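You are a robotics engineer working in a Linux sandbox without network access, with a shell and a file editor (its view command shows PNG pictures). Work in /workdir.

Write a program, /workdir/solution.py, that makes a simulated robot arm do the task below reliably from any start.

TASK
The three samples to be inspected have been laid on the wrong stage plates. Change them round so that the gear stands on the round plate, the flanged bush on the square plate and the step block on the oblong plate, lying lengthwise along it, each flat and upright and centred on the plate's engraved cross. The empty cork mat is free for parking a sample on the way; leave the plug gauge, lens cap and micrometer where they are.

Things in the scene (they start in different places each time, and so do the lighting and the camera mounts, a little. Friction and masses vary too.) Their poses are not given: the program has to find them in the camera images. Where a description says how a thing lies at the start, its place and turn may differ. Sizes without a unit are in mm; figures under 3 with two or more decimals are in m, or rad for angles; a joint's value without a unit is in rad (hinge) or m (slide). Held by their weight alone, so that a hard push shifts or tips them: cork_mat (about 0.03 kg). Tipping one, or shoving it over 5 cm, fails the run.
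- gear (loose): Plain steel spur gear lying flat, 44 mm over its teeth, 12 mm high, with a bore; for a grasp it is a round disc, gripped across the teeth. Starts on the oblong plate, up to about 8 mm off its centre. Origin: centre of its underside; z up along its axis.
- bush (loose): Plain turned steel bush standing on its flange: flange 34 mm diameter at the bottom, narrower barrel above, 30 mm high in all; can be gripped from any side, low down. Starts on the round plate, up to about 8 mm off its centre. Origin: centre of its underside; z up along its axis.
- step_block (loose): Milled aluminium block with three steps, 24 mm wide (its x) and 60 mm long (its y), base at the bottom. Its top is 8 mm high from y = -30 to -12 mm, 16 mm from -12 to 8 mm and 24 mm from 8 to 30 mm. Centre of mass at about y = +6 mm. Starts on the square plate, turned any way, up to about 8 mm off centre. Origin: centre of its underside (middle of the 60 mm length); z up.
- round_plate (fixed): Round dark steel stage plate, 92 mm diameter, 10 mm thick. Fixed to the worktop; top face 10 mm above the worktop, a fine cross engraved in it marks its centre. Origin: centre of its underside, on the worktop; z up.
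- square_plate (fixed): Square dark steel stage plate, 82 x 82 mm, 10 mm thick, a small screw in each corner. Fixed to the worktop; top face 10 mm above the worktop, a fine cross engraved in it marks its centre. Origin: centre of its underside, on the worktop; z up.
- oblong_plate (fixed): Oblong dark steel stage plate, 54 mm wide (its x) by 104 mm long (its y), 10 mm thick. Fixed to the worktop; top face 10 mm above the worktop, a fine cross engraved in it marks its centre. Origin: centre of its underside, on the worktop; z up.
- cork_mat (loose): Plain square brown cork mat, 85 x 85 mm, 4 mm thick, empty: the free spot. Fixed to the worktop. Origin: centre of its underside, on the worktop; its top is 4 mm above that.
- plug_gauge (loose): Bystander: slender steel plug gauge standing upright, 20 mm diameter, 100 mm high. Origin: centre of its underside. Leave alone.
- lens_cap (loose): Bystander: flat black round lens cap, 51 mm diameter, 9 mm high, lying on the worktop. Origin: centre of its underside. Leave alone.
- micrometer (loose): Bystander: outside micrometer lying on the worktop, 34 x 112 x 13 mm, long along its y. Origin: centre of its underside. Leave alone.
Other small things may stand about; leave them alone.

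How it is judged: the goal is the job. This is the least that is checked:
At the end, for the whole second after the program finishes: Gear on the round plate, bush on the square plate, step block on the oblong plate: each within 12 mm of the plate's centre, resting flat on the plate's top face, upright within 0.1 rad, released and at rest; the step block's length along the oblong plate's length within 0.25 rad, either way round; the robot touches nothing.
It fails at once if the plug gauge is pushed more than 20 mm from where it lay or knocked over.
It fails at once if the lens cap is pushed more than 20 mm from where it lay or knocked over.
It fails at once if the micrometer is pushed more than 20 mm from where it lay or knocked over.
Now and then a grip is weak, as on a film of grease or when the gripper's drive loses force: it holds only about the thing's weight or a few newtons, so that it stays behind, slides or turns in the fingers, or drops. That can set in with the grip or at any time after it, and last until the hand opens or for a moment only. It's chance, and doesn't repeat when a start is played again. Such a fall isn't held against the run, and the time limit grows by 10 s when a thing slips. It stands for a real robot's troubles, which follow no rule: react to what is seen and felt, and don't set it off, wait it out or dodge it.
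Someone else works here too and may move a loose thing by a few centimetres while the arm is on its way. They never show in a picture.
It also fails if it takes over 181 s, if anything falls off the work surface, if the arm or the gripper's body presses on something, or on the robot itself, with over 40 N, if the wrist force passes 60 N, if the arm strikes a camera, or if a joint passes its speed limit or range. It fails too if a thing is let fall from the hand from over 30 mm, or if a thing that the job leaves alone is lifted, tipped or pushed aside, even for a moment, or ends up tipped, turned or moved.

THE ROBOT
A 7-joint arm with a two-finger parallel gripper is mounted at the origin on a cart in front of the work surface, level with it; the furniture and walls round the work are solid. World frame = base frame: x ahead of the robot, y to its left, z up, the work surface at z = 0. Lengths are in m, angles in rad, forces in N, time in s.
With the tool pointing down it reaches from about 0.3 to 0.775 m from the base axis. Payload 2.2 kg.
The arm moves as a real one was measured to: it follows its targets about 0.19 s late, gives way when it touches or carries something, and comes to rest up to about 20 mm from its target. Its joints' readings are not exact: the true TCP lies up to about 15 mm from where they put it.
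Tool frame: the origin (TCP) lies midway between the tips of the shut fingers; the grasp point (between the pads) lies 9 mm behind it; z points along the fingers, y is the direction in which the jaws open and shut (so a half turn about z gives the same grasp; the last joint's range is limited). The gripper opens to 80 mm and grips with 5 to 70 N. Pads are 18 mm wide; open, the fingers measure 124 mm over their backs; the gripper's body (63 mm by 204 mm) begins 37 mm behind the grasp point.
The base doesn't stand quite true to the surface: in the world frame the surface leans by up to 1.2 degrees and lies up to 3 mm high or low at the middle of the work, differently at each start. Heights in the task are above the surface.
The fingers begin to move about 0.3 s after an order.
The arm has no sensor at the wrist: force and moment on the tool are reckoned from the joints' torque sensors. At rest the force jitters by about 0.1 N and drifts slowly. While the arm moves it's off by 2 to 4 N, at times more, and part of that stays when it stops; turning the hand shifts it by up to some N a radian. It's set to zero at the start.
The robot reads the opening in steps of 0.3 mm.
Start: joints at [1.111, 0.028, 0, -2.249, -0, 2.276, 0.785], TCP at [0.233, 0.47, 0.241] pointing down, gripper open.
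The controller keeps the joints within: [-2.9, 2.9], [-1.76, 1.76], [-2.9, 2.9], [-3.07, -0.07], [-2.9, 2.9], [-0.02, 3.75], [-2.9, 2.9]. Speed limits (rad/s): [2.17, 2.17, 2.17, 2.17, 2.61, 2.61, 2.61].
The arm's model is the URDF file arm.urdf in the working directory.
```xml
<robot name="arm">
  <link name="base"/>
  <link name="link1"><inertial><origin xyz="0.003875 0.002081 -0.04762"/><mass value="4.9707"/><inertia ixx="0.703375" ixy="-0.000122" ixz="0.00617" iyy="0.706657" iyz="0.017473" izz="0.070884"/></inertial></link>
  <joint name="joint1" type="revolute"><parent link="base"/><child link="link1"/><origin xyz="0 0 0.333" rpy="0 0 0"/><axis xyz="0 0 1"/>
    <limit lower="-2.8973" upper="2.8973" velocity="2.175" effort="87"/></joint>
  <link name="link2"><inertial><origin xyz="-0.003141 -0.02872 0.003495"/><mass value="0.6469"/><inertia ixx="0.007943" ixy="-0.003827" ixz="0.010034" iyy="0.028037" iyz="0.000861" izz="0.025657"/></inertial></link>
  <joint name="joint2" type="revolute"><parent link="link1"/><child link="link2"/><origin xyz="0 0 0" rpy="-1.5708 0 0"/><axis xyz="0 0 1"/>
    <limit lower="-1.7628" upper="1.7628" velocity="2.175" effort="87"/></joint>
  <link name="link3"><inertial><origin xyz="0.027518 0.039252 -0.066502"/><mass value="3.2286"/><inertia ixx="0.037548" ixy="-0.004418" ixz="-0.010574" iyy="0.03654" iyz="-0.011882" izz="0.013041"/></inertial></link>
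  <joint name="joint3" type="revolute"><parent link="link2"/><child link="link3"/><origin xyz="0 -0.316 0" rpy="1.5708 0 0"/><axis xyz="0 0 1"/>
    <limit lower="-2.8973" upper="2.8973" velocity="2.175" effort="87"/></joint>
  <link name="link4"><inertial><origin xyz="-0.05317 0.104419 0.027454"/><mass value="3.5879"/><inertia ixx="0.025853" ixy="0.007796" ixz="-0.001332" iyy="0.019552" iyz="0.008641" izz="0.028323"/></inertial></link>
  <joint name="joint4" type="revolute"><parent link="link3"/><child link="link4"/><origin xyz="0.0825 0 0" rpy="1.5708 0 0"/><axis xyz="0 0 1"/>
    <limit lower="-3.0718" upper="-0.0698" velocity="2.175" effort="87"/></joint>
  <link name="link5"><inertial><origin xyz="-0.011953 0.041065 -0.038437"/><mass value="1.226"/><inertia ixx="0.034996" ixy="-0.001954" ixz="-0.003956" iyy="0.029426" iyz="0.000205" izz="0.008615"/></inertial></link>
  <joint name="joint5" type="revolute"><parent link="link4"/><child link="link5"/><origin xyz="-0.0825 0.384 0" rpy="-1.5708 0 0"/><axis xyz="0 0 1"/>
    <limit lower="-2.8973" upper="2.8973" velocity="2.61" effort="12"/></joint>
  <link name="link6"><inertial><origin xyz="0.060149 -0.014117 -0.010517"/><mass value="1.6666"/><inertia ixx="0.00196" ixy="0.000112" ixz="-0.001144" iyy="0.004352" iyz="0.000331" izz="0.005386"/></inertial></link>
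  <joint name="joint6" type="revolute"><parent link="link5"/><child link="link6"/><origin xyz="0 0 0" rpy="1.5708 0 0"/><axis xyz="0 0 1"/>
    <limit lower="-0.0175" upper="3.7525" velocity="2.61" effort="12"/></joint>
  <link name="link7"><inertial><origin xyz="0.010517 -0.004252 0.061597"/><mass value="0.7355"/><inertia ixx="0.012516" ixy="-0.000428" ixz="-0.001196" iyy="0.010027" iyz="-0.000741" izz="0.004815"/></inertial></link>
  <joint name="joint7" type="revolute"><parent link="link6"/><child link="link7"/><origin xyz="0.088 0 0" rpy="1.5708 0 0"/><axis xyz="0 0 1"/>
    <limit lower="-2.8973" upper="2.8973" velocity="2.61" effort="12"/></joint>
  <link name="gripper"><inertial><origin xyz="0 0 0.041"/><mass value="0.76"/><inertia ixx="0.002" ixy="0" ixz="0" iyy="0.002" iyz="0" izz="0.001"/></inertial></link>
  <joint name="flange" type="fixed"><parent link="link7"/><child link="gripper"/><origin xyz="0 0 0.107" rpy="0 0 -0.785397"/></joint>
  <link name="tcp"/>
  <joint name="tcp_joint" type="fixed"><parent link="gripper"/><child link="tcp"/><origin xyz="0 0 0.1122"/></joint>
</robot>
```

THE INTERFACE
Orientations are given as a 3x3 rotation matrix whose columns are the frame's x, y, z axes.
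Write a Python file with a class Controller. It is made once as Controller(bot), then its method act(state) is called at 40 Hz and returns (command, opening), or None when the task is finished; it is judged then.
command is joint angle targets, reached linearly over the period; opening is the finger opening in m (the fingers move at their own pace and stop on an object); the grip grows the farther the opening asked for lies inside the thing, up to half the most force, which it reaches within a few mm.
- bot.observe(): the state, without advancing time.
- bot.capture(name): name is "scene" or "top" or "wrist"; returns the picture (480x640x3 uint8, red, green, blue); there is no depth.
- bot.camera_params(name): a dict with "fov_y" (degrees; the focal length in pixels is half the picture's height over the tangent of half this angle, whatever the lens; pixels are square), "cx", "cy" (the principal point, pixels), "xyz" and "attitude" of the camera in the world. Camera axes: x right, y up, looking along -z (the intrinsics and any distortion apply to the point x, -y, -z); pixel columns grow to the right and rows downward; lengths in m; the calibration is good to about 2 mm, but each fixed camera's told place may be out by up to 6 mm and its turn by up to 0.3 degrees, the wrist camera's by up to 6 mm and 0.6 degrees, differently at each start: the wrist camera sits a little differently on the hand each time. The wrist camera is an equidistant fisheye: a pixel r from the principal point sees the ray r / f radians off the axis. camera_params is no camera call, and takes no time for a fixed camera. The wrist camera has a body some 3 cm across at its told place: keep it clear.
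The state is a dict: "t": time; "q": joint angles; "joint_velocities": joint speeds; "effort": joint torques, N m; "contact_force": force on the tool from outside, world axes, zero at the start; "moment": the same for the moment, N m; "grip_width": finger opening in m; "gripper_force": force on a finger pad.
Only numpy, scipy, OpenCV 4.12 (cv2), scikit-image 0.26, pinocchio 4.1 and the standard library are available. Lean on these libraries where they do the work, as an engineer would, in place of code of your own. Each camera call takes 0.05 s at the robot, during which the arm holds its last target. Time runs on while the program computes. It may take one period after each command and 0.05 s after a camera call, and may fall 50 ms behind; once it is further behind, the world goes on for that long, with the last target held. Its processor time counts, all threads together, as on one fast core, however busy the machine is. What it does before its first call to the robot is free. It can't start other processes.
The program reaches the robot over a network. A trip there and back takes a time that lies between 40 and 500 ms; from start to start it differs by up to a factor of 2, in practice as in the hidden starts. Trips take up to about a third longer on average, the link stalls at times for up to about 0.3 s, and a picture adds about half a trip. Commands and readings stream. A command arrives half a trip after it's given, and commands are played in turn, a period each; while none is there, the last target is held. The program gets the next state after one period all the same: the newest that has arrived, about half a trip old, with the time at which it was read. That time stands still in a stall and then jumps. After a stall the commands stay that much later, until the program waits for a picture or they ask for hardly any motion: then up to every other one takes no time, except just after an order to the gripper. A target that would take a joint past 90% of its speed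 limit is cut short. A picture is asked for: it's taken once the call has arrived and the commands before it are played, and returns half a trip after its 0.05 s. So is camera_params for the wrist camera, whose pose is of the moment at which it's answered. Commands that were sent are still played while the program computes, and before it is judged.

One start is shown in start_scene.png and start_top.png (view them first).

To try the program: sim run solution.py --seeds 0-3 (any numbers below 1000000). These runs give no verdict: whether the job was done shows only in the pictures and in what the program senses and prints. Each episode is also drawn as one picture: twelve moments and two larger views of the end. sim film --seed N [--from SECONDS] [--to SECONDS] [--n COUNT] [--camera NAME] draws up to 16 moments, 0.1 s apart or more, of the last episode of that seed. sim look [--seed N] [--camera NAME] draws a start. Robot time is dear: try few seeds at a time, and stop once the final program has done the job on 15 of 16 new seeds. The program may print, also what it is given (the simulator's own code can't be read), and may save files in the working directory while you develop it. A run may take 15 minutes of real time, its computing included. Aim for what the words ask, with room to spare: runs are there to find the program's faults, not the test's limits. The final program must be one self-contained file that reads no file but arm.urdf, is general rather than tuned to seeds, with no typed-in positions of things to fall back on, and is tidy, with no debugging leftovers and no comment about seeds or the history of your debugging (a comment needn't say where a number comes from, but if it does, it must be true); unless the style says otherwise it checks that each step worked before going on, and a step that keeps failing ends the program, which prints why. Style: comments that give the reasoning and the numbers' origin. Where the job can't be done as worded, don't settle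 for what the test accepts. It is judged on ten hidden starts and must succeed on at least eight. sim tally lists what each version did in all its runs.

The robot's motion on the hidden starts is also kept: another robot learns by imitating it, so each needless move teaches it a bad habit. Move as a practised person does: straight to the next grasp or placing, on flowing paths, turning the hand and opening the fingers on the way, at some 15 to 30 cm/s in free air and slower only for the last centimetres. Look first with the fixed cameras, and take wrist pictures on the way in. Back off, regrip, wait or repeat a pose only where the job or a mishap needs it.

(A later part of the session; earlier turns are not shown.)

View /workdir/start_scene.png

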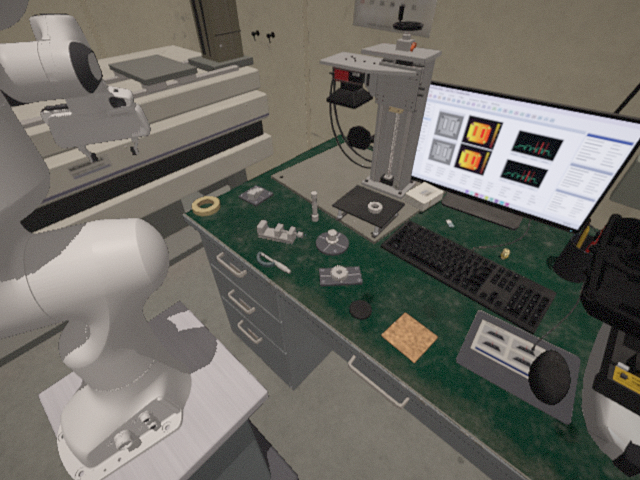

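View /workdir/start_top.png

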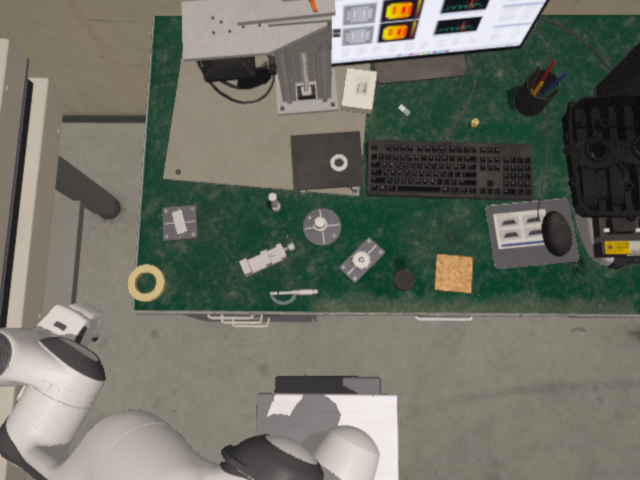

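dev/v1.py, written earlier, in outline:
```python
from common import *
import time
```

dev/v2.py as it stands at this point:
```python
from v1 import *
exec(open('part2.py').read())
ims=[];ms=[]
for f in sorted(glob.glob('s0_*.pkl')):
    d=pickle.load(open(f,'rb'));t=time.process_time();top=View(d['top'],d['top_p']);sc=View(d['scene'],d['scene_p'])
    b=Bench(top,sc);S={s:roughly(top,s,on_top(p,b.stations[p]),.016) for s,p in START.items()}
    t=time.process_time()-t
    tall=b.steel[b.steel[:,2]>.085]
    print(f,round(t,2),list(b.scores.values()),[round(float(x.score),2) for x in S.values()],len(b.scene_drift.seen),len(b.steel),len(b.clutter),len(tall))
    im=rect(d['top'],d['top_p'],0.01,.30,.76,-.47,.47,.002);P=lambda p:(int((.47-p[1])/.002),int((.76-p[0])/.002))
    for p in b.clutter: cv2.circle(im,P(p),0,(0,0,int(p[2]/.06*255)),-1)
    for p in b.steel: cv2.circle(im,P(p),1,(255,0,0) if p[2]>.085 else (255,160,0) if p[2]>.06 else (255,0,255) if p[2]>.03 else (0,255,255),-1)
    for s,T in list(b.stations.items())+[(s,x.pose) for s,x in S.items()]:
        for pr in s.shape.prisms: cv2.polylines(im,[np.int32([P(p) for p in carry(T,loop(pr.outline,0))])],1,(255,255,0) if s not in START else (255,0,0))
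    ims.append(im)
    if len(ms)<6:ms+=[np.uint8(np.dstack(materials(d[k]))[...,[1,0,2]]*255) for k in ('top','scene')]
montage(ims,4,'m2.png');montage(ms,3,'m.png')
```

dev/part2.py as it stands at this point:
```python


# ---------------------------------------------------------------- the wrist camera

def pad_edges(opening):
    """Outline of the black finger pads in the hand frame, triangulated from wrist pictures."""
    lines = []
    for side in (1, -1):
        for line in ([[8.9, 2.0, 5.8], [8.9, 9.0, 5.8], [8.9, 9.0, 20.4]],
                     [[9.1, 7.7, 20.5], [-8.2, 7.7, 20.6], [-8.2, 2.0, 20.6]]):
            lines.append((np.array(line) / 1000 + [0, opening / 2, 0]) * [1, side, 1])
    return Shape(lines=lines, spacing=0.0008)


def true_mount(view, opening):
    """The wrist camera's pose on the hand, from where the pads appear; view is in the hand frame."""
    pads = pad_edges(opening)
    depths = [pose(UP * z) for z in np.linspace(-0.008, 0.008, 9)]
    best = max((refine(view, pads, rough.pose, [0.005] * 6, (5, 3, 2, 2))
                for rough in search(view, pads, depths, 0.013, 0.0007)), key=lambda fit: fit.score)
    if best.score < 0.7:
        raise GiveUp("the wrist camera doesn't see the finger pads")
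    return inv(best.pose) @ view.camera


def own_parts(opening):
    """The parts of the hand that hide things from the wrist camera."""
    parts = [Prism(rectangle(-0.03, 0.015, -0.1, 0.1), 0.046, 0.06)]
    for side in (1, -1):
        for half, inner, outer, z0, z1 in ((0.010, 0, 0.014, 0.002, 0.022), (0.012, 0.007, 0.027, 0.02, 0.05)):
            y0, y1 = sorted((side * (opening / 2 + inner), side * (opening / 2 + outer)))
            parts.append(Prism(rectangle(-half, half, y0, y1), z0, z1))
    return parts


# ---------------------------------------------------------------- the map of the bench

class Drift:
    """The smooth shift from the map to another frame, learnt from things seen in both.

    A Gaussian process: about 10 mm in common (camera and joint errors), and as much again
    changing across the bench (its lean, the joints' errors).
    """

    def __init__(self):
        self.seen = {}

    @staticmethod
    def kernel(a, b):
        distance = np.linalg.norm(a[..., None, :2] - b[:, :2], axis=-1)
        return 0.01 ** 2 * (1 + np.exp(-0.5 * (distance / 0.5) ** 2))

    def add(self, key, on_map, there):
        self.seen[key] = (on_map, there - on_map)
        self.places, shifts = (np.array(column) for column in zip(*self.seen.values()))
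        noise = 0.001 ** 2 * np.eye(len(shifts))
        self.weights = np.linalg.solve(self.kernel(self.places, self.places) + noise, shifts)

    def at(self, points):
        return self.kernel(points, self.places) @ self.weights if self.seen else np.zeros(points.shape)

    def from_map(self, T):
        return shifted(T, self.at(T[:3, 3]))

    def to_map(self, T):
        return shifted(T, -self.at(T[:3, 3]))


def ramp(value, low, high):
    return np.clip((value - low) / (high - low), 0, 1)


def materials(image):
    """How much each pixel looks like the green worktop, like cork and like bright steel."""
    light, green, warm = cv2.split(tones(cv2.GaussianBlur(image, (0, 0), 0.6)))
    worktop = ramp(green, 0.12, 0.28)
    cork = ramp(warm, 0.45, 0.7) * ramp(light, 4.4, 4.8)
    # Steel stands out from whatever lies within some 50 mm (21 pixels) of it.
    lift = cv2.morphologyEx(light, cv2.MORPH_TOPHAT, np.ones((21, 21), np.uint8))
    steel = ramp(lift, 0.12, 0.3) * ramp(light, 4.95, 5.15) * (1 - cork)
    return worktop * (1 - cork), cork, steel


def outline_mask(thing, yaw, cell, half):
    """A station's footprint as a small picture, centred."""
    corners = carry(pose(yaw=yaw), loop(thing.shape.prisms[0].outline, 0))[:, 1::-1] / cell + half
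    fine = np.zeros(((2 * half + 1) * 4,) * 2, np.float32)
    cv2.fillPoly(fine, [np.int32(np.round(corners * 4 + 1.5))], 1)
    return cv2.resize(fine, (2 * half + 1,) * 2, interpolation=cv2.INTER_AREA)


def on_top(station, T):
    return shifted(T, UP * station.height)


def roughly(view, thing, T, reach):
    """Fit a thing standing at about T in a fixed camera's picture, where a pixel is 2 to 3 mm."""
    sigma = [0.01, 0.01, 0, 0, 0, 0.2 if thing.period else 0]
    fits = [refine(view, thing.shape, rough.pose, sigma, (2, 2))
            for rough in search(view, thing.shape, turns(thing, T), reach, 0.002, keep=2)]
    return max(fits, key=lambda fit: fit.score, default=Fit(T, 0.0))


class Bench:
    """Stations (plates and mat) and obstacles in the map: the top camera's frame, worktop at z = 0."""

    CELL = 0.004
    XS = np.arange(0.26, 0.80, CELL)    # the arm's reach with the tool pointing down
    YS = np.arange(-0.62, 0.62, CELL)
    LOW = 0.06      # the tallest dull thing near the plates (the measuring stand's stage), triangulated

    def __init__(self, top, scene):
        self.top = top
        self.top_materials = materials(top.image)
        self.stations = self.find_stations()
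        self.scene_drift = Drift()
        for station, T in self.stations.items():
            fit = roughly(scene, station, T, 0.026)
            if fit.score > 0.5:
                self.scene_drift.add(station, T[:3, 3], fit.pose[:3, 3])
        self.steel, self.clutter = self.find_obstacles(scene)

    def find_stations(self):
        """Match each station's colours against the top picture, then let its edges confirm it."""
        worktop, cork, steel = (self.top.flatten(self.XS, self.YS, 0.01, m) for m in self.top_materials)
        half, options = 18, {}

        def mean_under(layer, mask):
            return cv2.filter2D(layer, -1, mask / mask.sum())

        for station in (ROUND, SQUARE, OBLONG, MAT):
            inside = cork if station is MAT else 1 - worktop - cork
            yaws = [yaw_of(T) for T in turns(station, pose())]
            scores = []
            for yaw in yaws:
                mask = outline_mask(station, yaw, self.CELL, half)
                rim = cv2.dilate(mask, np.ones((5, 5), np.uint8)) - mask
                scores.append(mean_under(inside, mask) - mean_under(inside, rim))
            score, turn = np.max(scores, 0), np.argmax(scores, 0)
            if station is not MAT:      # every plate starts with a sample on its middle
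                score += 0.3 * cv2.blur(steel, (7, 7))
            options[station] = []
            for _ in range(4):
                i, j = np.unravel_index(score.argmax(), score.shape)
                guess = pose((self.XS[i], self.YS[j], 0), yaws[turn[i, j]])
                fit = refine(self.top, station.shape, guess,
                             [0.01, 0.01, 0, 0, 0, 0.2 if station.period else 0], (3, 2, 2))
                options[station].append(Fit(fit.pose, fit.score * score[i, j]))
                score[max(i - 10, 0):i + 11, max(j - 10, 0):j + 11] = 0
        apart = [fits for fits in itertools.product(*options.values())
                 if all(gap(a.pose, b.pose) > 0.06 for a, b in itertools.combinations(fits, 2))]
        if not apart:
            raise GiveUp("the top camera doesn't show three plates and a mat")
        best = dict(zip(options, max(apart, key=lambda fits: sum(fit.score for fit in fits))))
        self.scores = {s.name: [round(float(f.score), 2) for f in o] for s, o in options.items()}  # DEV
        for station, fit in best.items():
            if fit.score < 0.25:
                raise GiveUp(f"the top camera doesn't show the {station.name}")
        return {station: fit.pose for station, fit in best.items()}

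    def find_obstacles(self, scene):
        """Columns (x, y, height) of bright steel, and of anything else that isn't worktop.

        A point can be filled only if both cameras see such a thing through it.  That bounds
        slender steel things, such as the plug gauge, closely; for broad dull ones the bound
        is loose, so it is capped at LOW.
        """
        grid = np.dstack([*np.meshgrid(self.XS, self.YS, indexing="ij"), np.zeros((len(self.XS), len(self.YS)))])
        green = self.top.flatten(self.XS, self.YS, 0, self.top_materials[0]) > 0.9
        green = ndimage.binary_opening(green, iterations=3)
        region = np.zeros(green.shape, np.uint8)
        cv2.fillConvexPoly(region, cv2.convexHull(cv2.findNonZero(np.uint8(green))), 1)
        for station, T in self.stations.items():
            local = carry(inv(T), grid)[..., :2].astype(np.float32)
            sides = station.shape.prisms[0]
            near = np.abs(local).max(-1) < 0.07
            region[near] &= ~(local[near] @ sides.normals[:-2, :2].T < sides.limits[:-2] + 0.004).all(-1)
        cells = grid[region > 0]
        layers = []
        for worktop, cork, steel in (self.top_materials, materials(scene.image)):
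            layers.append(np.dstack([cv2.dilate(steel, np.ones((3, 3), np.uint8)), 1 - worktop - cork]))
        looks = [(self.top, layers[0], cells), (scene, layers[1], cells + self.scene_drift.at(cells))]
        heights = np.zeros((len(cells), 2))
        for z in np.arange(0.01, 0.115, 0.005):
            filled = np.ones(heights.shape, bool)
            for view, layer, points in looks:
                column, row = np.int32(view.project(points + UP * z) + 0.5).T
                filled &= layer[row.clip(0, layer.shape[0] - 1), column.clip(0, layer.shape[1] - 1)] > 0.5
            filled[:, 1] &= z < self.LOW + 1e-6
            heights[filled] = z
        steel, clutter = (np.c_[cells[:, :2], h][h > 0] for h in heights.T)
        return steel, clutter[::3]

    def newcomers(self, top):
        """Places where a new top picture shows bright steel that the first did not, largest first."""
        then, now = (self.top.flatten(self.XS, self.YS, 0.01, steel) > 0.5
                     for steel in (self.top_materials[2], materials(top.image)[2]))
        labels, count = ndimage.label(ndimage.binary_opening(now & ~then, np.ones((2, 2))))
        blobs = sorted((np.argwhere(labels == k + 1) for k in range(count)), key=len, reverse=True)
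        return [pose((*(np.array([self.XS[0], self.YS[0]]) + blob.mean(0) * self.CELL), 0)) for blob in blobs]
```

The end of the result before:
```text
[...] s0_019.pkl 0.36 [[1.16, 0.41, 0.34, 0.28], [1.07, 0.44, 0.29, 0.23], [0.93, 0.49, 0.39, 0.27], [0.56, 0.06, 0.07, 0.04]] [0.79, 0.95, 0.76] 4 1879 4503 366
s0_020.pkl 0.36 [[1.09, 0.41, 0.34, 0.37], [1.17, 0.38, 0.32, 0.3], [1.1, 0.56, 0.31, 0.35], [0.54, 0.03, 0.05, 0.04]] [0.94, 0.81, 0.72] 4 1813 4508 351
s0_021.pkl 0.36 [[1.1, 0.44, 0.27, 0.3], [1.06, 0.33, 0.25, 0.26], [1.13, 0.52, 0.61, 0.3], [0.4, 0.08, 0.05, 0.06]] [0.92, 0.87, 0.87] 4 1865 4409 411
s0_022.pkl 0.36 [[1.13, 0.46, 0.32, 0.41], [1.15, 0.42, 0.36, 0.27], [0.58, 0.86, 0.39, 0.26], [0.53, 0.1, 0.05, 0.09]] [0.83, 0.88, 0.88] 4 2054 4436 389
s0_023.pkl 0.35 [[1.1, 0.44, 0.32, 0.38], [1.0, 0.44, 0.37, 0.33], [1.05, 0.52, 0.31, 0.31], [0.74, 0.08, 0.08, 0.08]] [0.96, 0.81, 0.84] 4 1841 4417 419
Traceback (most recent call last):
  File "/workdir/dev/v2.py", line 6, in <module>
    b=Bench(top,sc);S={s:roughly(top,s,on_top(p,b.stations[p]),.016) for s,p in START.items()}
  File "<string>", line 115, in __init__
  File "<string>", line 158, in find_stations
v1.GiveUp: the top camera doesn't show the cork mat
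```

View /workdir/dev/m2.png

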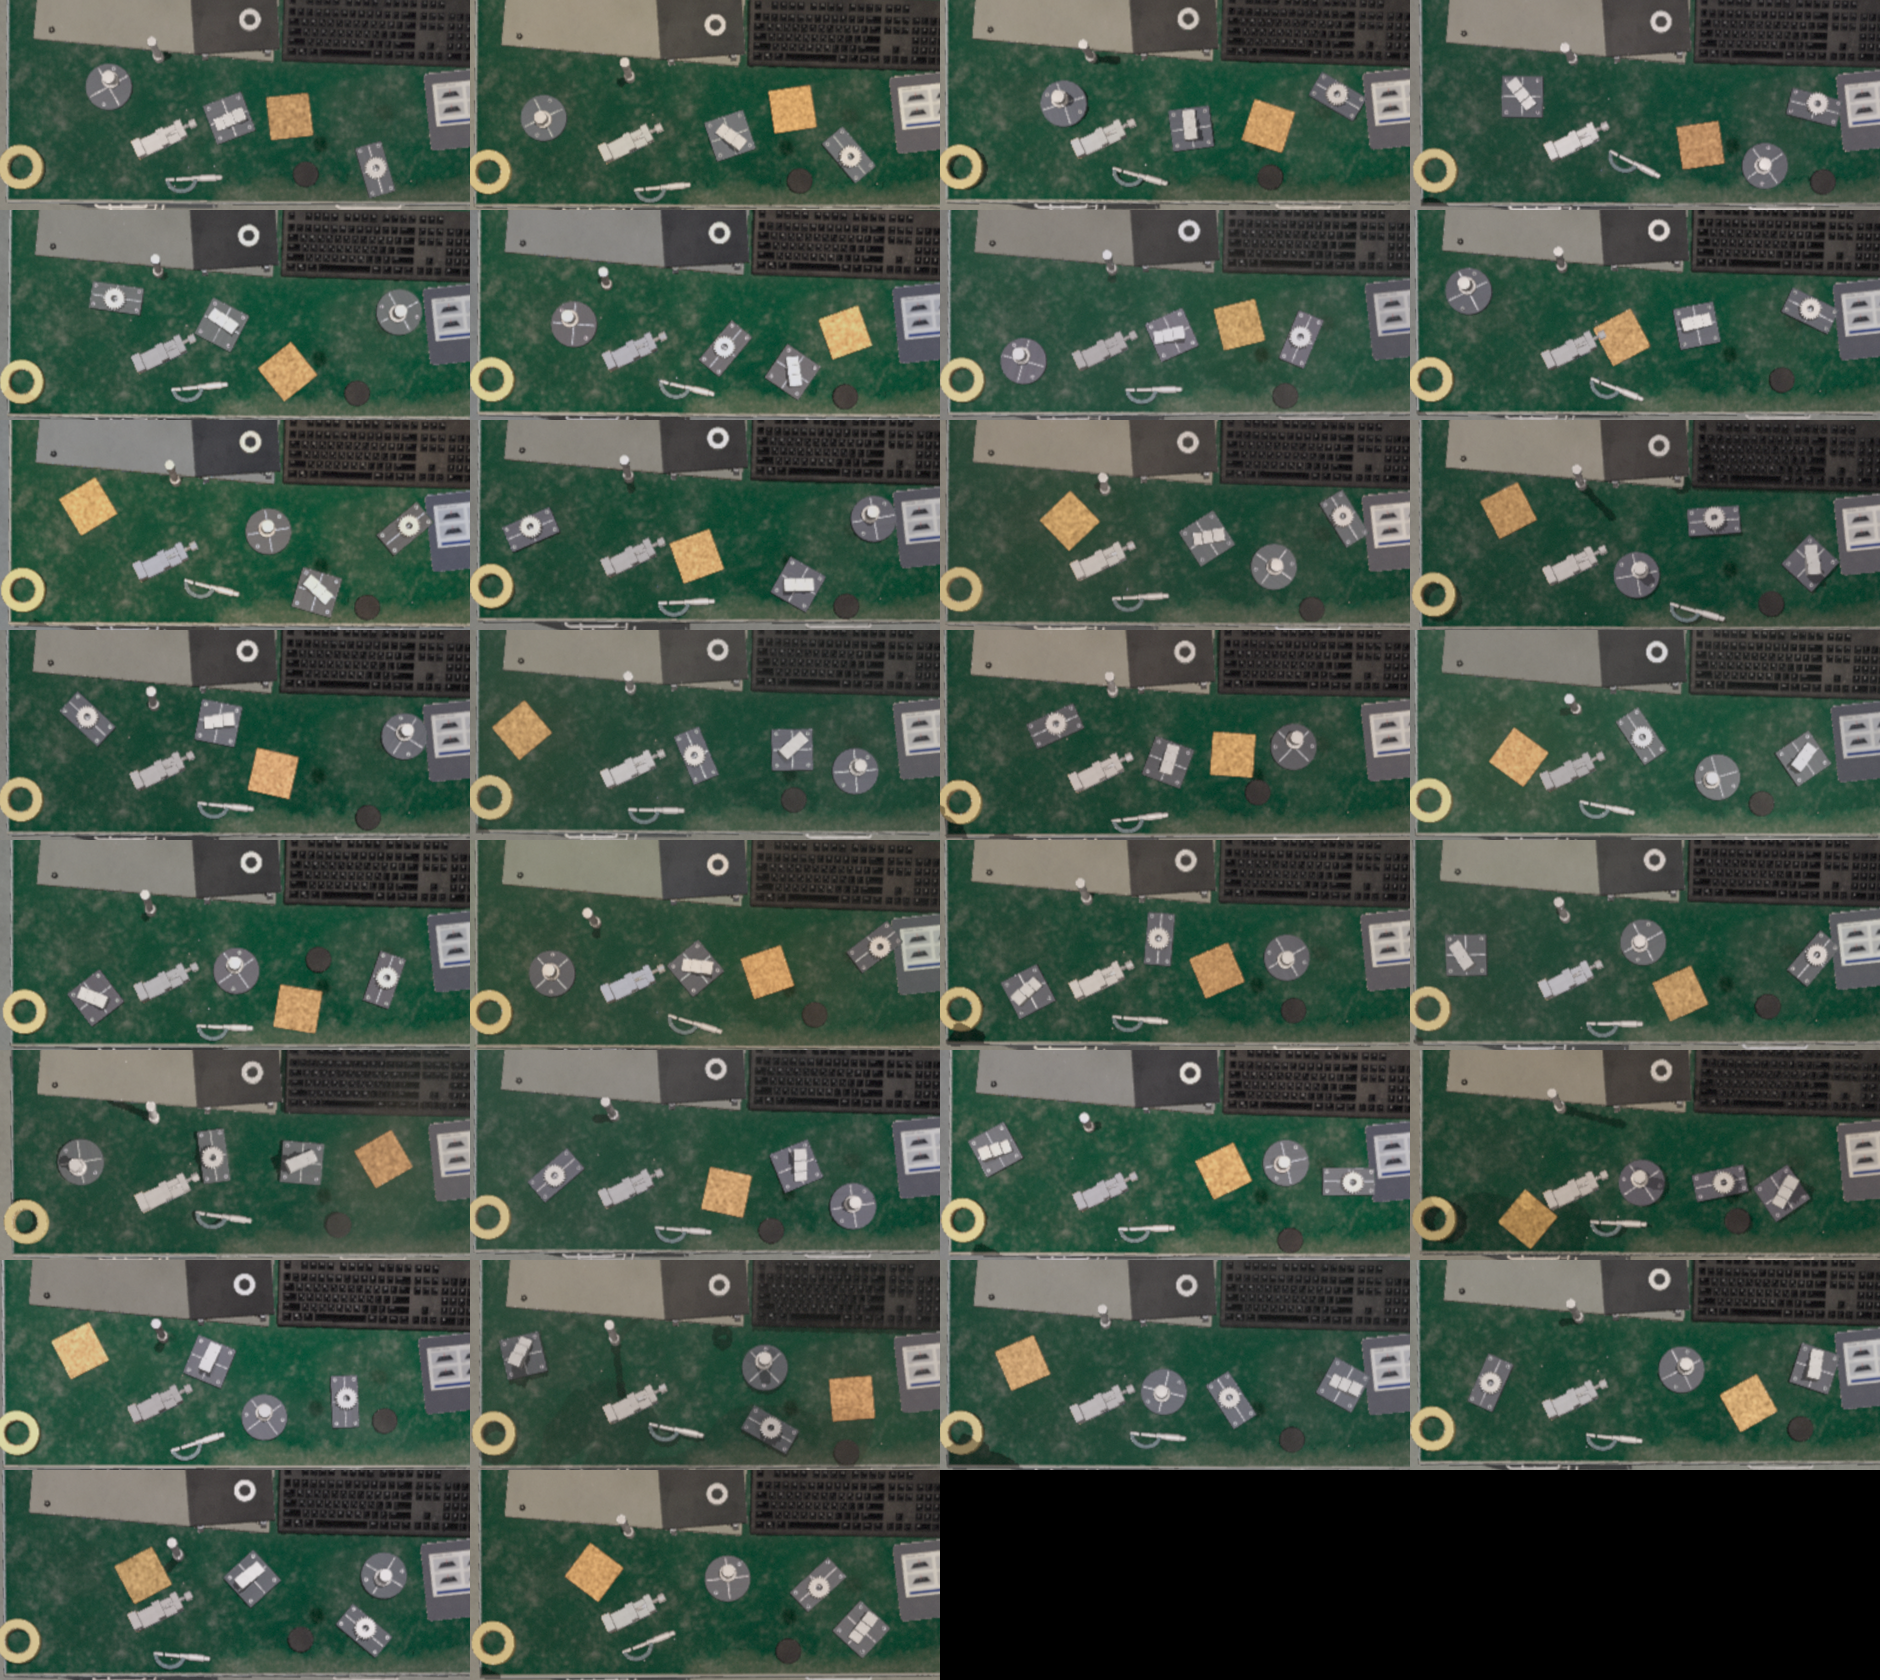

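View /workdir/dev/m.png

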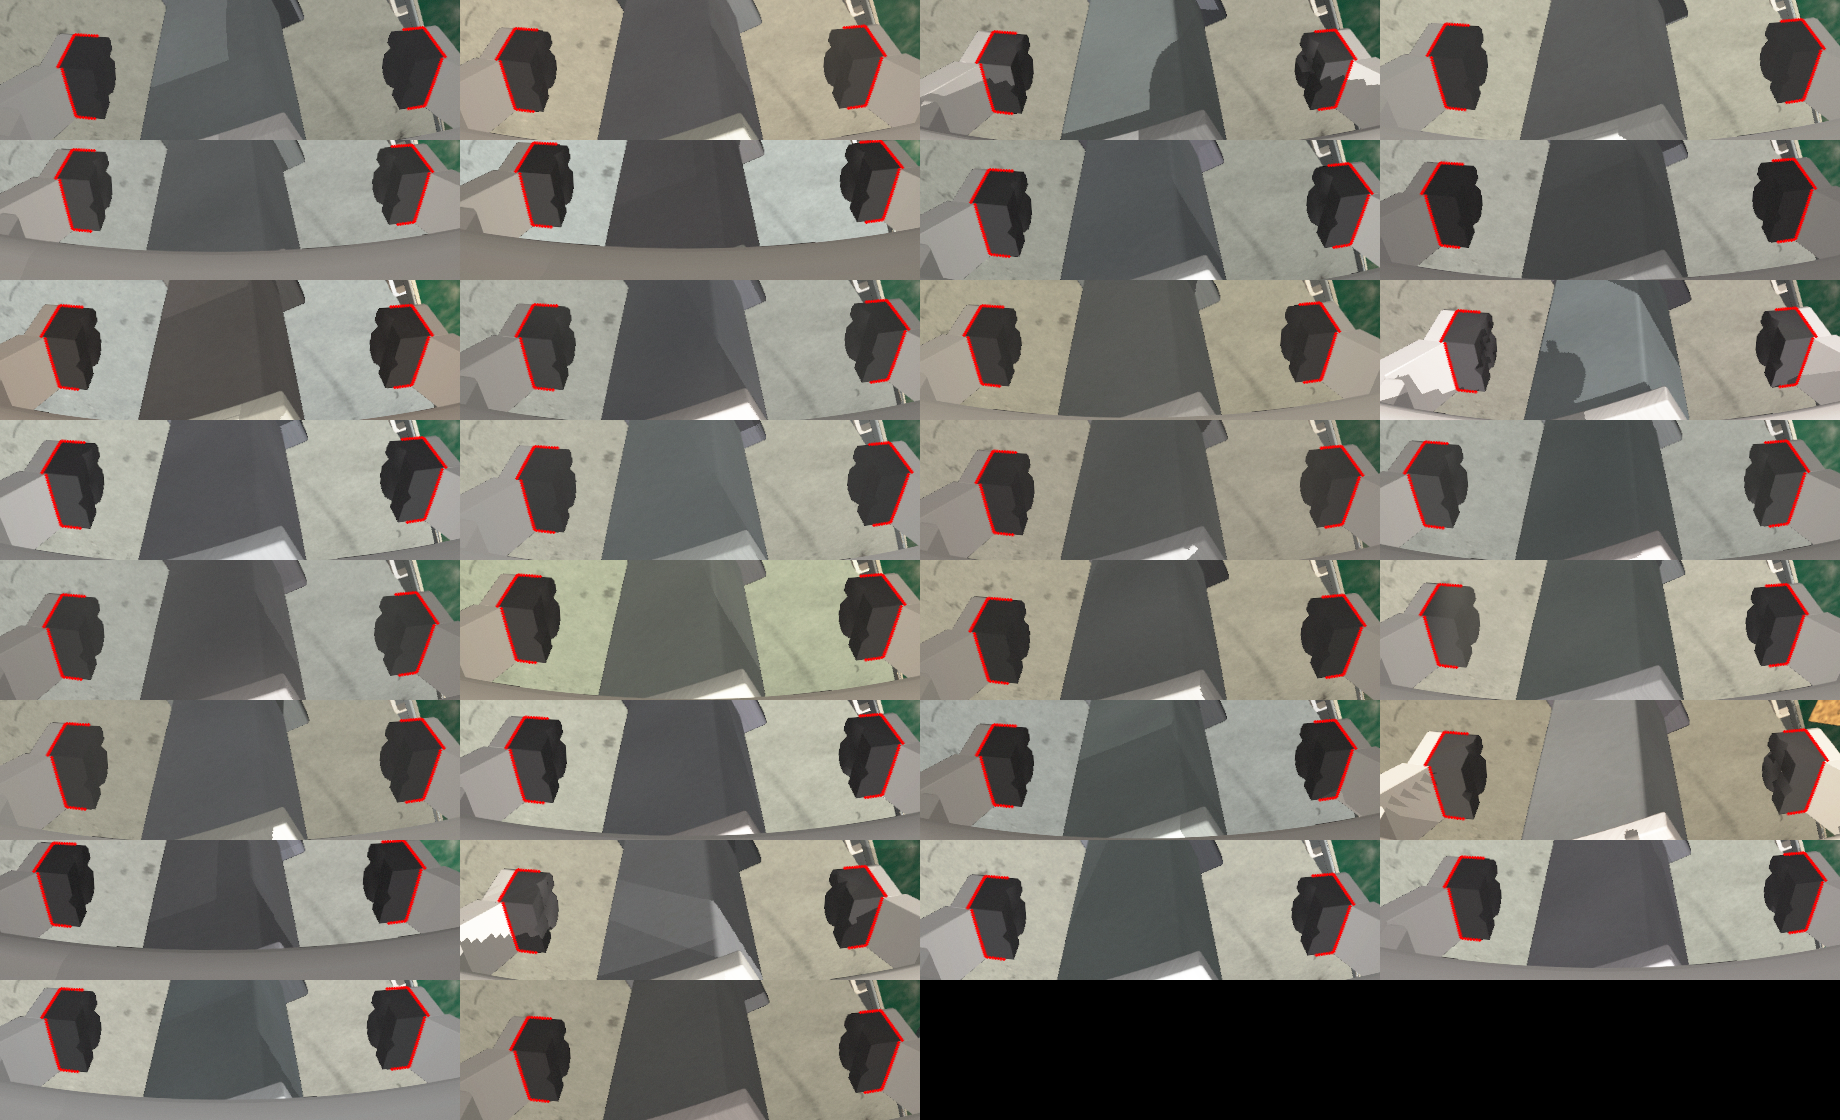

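```bash
cd /workdir/dev; sed -i 's/ramp(warm, 0.45, 0.7)/ramp(warm, 0.3, 0.5)/' part2.py; cat > c.py <<'E'
from v1 import *
exec(open('part2.py').read())
R={}
for f in sorted(glob.glob('s0_*.pkl')):
    d=pickle.load(open(f,'rb'));top=View(d['top'],d['top_p']);sc=View(d['scene'],d['scene_p']);b=Bench(top,sc)
    for n,v in(('top',top),('scene',sc)):
        t=tones(cv2.GaussianBlur(v.image,(0,0),.6))
        def at(p,r):
            p=np.array(p,float)
            if n=='scene':p=p+b.scene_drift.at(p)
            s=np.linspace(-r,r,7);return v.flatten(p[0]+s,p[1]+s,p[2],t).reshape(-1,3)
        P={'cork':at(b.stations[MAT][:3,3],.02),'plate':at(b.stations[ROUND][:3,3]+[-.03,-.005,.01],.005),'base':at([.68,.3,.01],.02),'green':at([.38,.3,0],.02),'worn':at([.345,-.1,0],.004),'block':at(b.stations[SQUARE][:3,3]+[0,0,.026],.003),'tape':at([.40,.40,.02],.002)}
        for k,x in P.items():R.setdefault((n,k),[]).append(np.median(x,0))
for k,x in R.items():print(k,np.min(x,0).round(2),np.median(x,0).round(2),np.max(x,0).round(2))
E
OMP_NUM_THREADS=1 python c.py;OMP_NUM_THREADS=1 python v2.py | tail -7
```

View /workdir/dev/m2.png

View /workdir/dev/m.png

```text
('top', 'cork') [4.94 0.05 0.55] [5.14 0.13 0.66] [5.26 0.19 0.77]
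('top', 'plate') [ 4.56 -0.11 -0.08] [ 4.89 -0.04 -0.03] [5.07 0.02 0.03]
('top', 'base') [5.01 0.01 0.01] [5.05 0.04 0.12] [5.1  0.11 0.21]
('top', 'green') [ 4.17  0.48 -0.36] [ 4.36  0.64 -0.29] [ 4.46  0.75 -0.12]
('top', 'worn') [ 4.48  0.08 -0.09] [4.61 0.31 0.05] [4.8  0.36 0.13]
('top', 'block') [ 5.3  -0.04 -0.02] [ 5.43 -0.01  0.05] [5.49 0.03 0.11]
('top', 'tape') [ 4.09  0.15 -0.28] [5.21 0.2  0.37] [5.39 0.68 0.49]
('scene', 'cork') [4.87 0.02 0.48] [5.12 0.07 0.57] [5.27 0.11 0.64]
('scene', 'plate') [ 4.48 -0.1  -0.08] [ 4.78 -0.03 -0.01] [4.98 0.04 0.04]
('scene', 'base') [4.83 0.01 0.05] [5.01 0.04 0.12] [5.06 0.07 0.21]
('scene', 'green') [ 4.11  0.31 -0.27] [ 4.3   0.53 -0.22] [ 4.46  0.6  -0.05]
('scene', 'worn') [ 4.29  0.12 -0.12] [4.48 0.27 0.03] [4.68 0.32 0.11]
('scene', 'block') [ 5.16 -0.02  0.02] [ 5.31 -0.    0.05] [5.42 0.02 0.12]
('scene', 'tape') [ 4.23  0.13 -0.11] [5.   0.17 0.29] [5.36 0.4  0.42]
s0_023.pkl 0.35 [[1.1, 0.44, 0.32, 0.38], [1.0, 0.44, 0.37, 0.33], [1.05, 0.52, 0.31, 0.31], [0.74, 0.32, 0.04, 0.05]] [0.96, 0.81, 0.84] 4 1600 4395 419
s0_024.pkl 0.35 [[1.11, 0.49, 0.26, 0.31], [1.13, 0.47, 0.34, 0.35], [1.05, 0.54, 0.27, 0.35], [0.6, 0.09, 0.08, 0.07]] [0.88, 0.83, 0.79] 4 1994 4499 393
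s0_025.pkl 0.35 [[0.99, 0.4, 0.27, 0.33], [1.02, 0.36, 0.34, 0.26], [1.04, 0.51, 0.37, 0.28], [0.86, 0.19, 0.1, 0.09]] [0.94, 0.86, 0.77] 4 1473 4510 366
s0_026.pkl 0.35 [[1.19, 0.32, 0.27, 0.35], [0.97, 0.5, 0.36, 0.29], [1.16, 0.53, 0.28, 0.22], [0.8, 0.17, 0.09, 0.09]] [0.96, 0.89, 0.78] 4 1893 4480 387
s0_027.pkl 0.35 [[1.04, 0.4, 0.3, 0.36], [0.96, 0.41, 0.33, 0.34], [1.11, 0.59, 0.33, 0.37], [0.6, 0.21, 0.1, 0.08]] [0.91, 0.85, 0.68] 4 1866 4381 475
s0_028.pkl 0.36 [[1.13, 0.5, 0.35, 0.36], [1.08, 0.48, 0.35, 0.32], [1.14, 0.57, 0.3, 0.31], [0.67, 0.14, 0.08, 0.07]] [0.94, 0.87, 0.74] 4 2101 4516 459
s0_029.pkl 0.35 [[1.13, 0.55, 0.38, 0.38], [1.14, 0.37, 0.32, 0.34], [1.14, 0.52, 0.38, 0.34], [0.72, 0.26, 0.07, 0.05]] [0.91, 0.86, 1.0] 4 1620 4401 441
```

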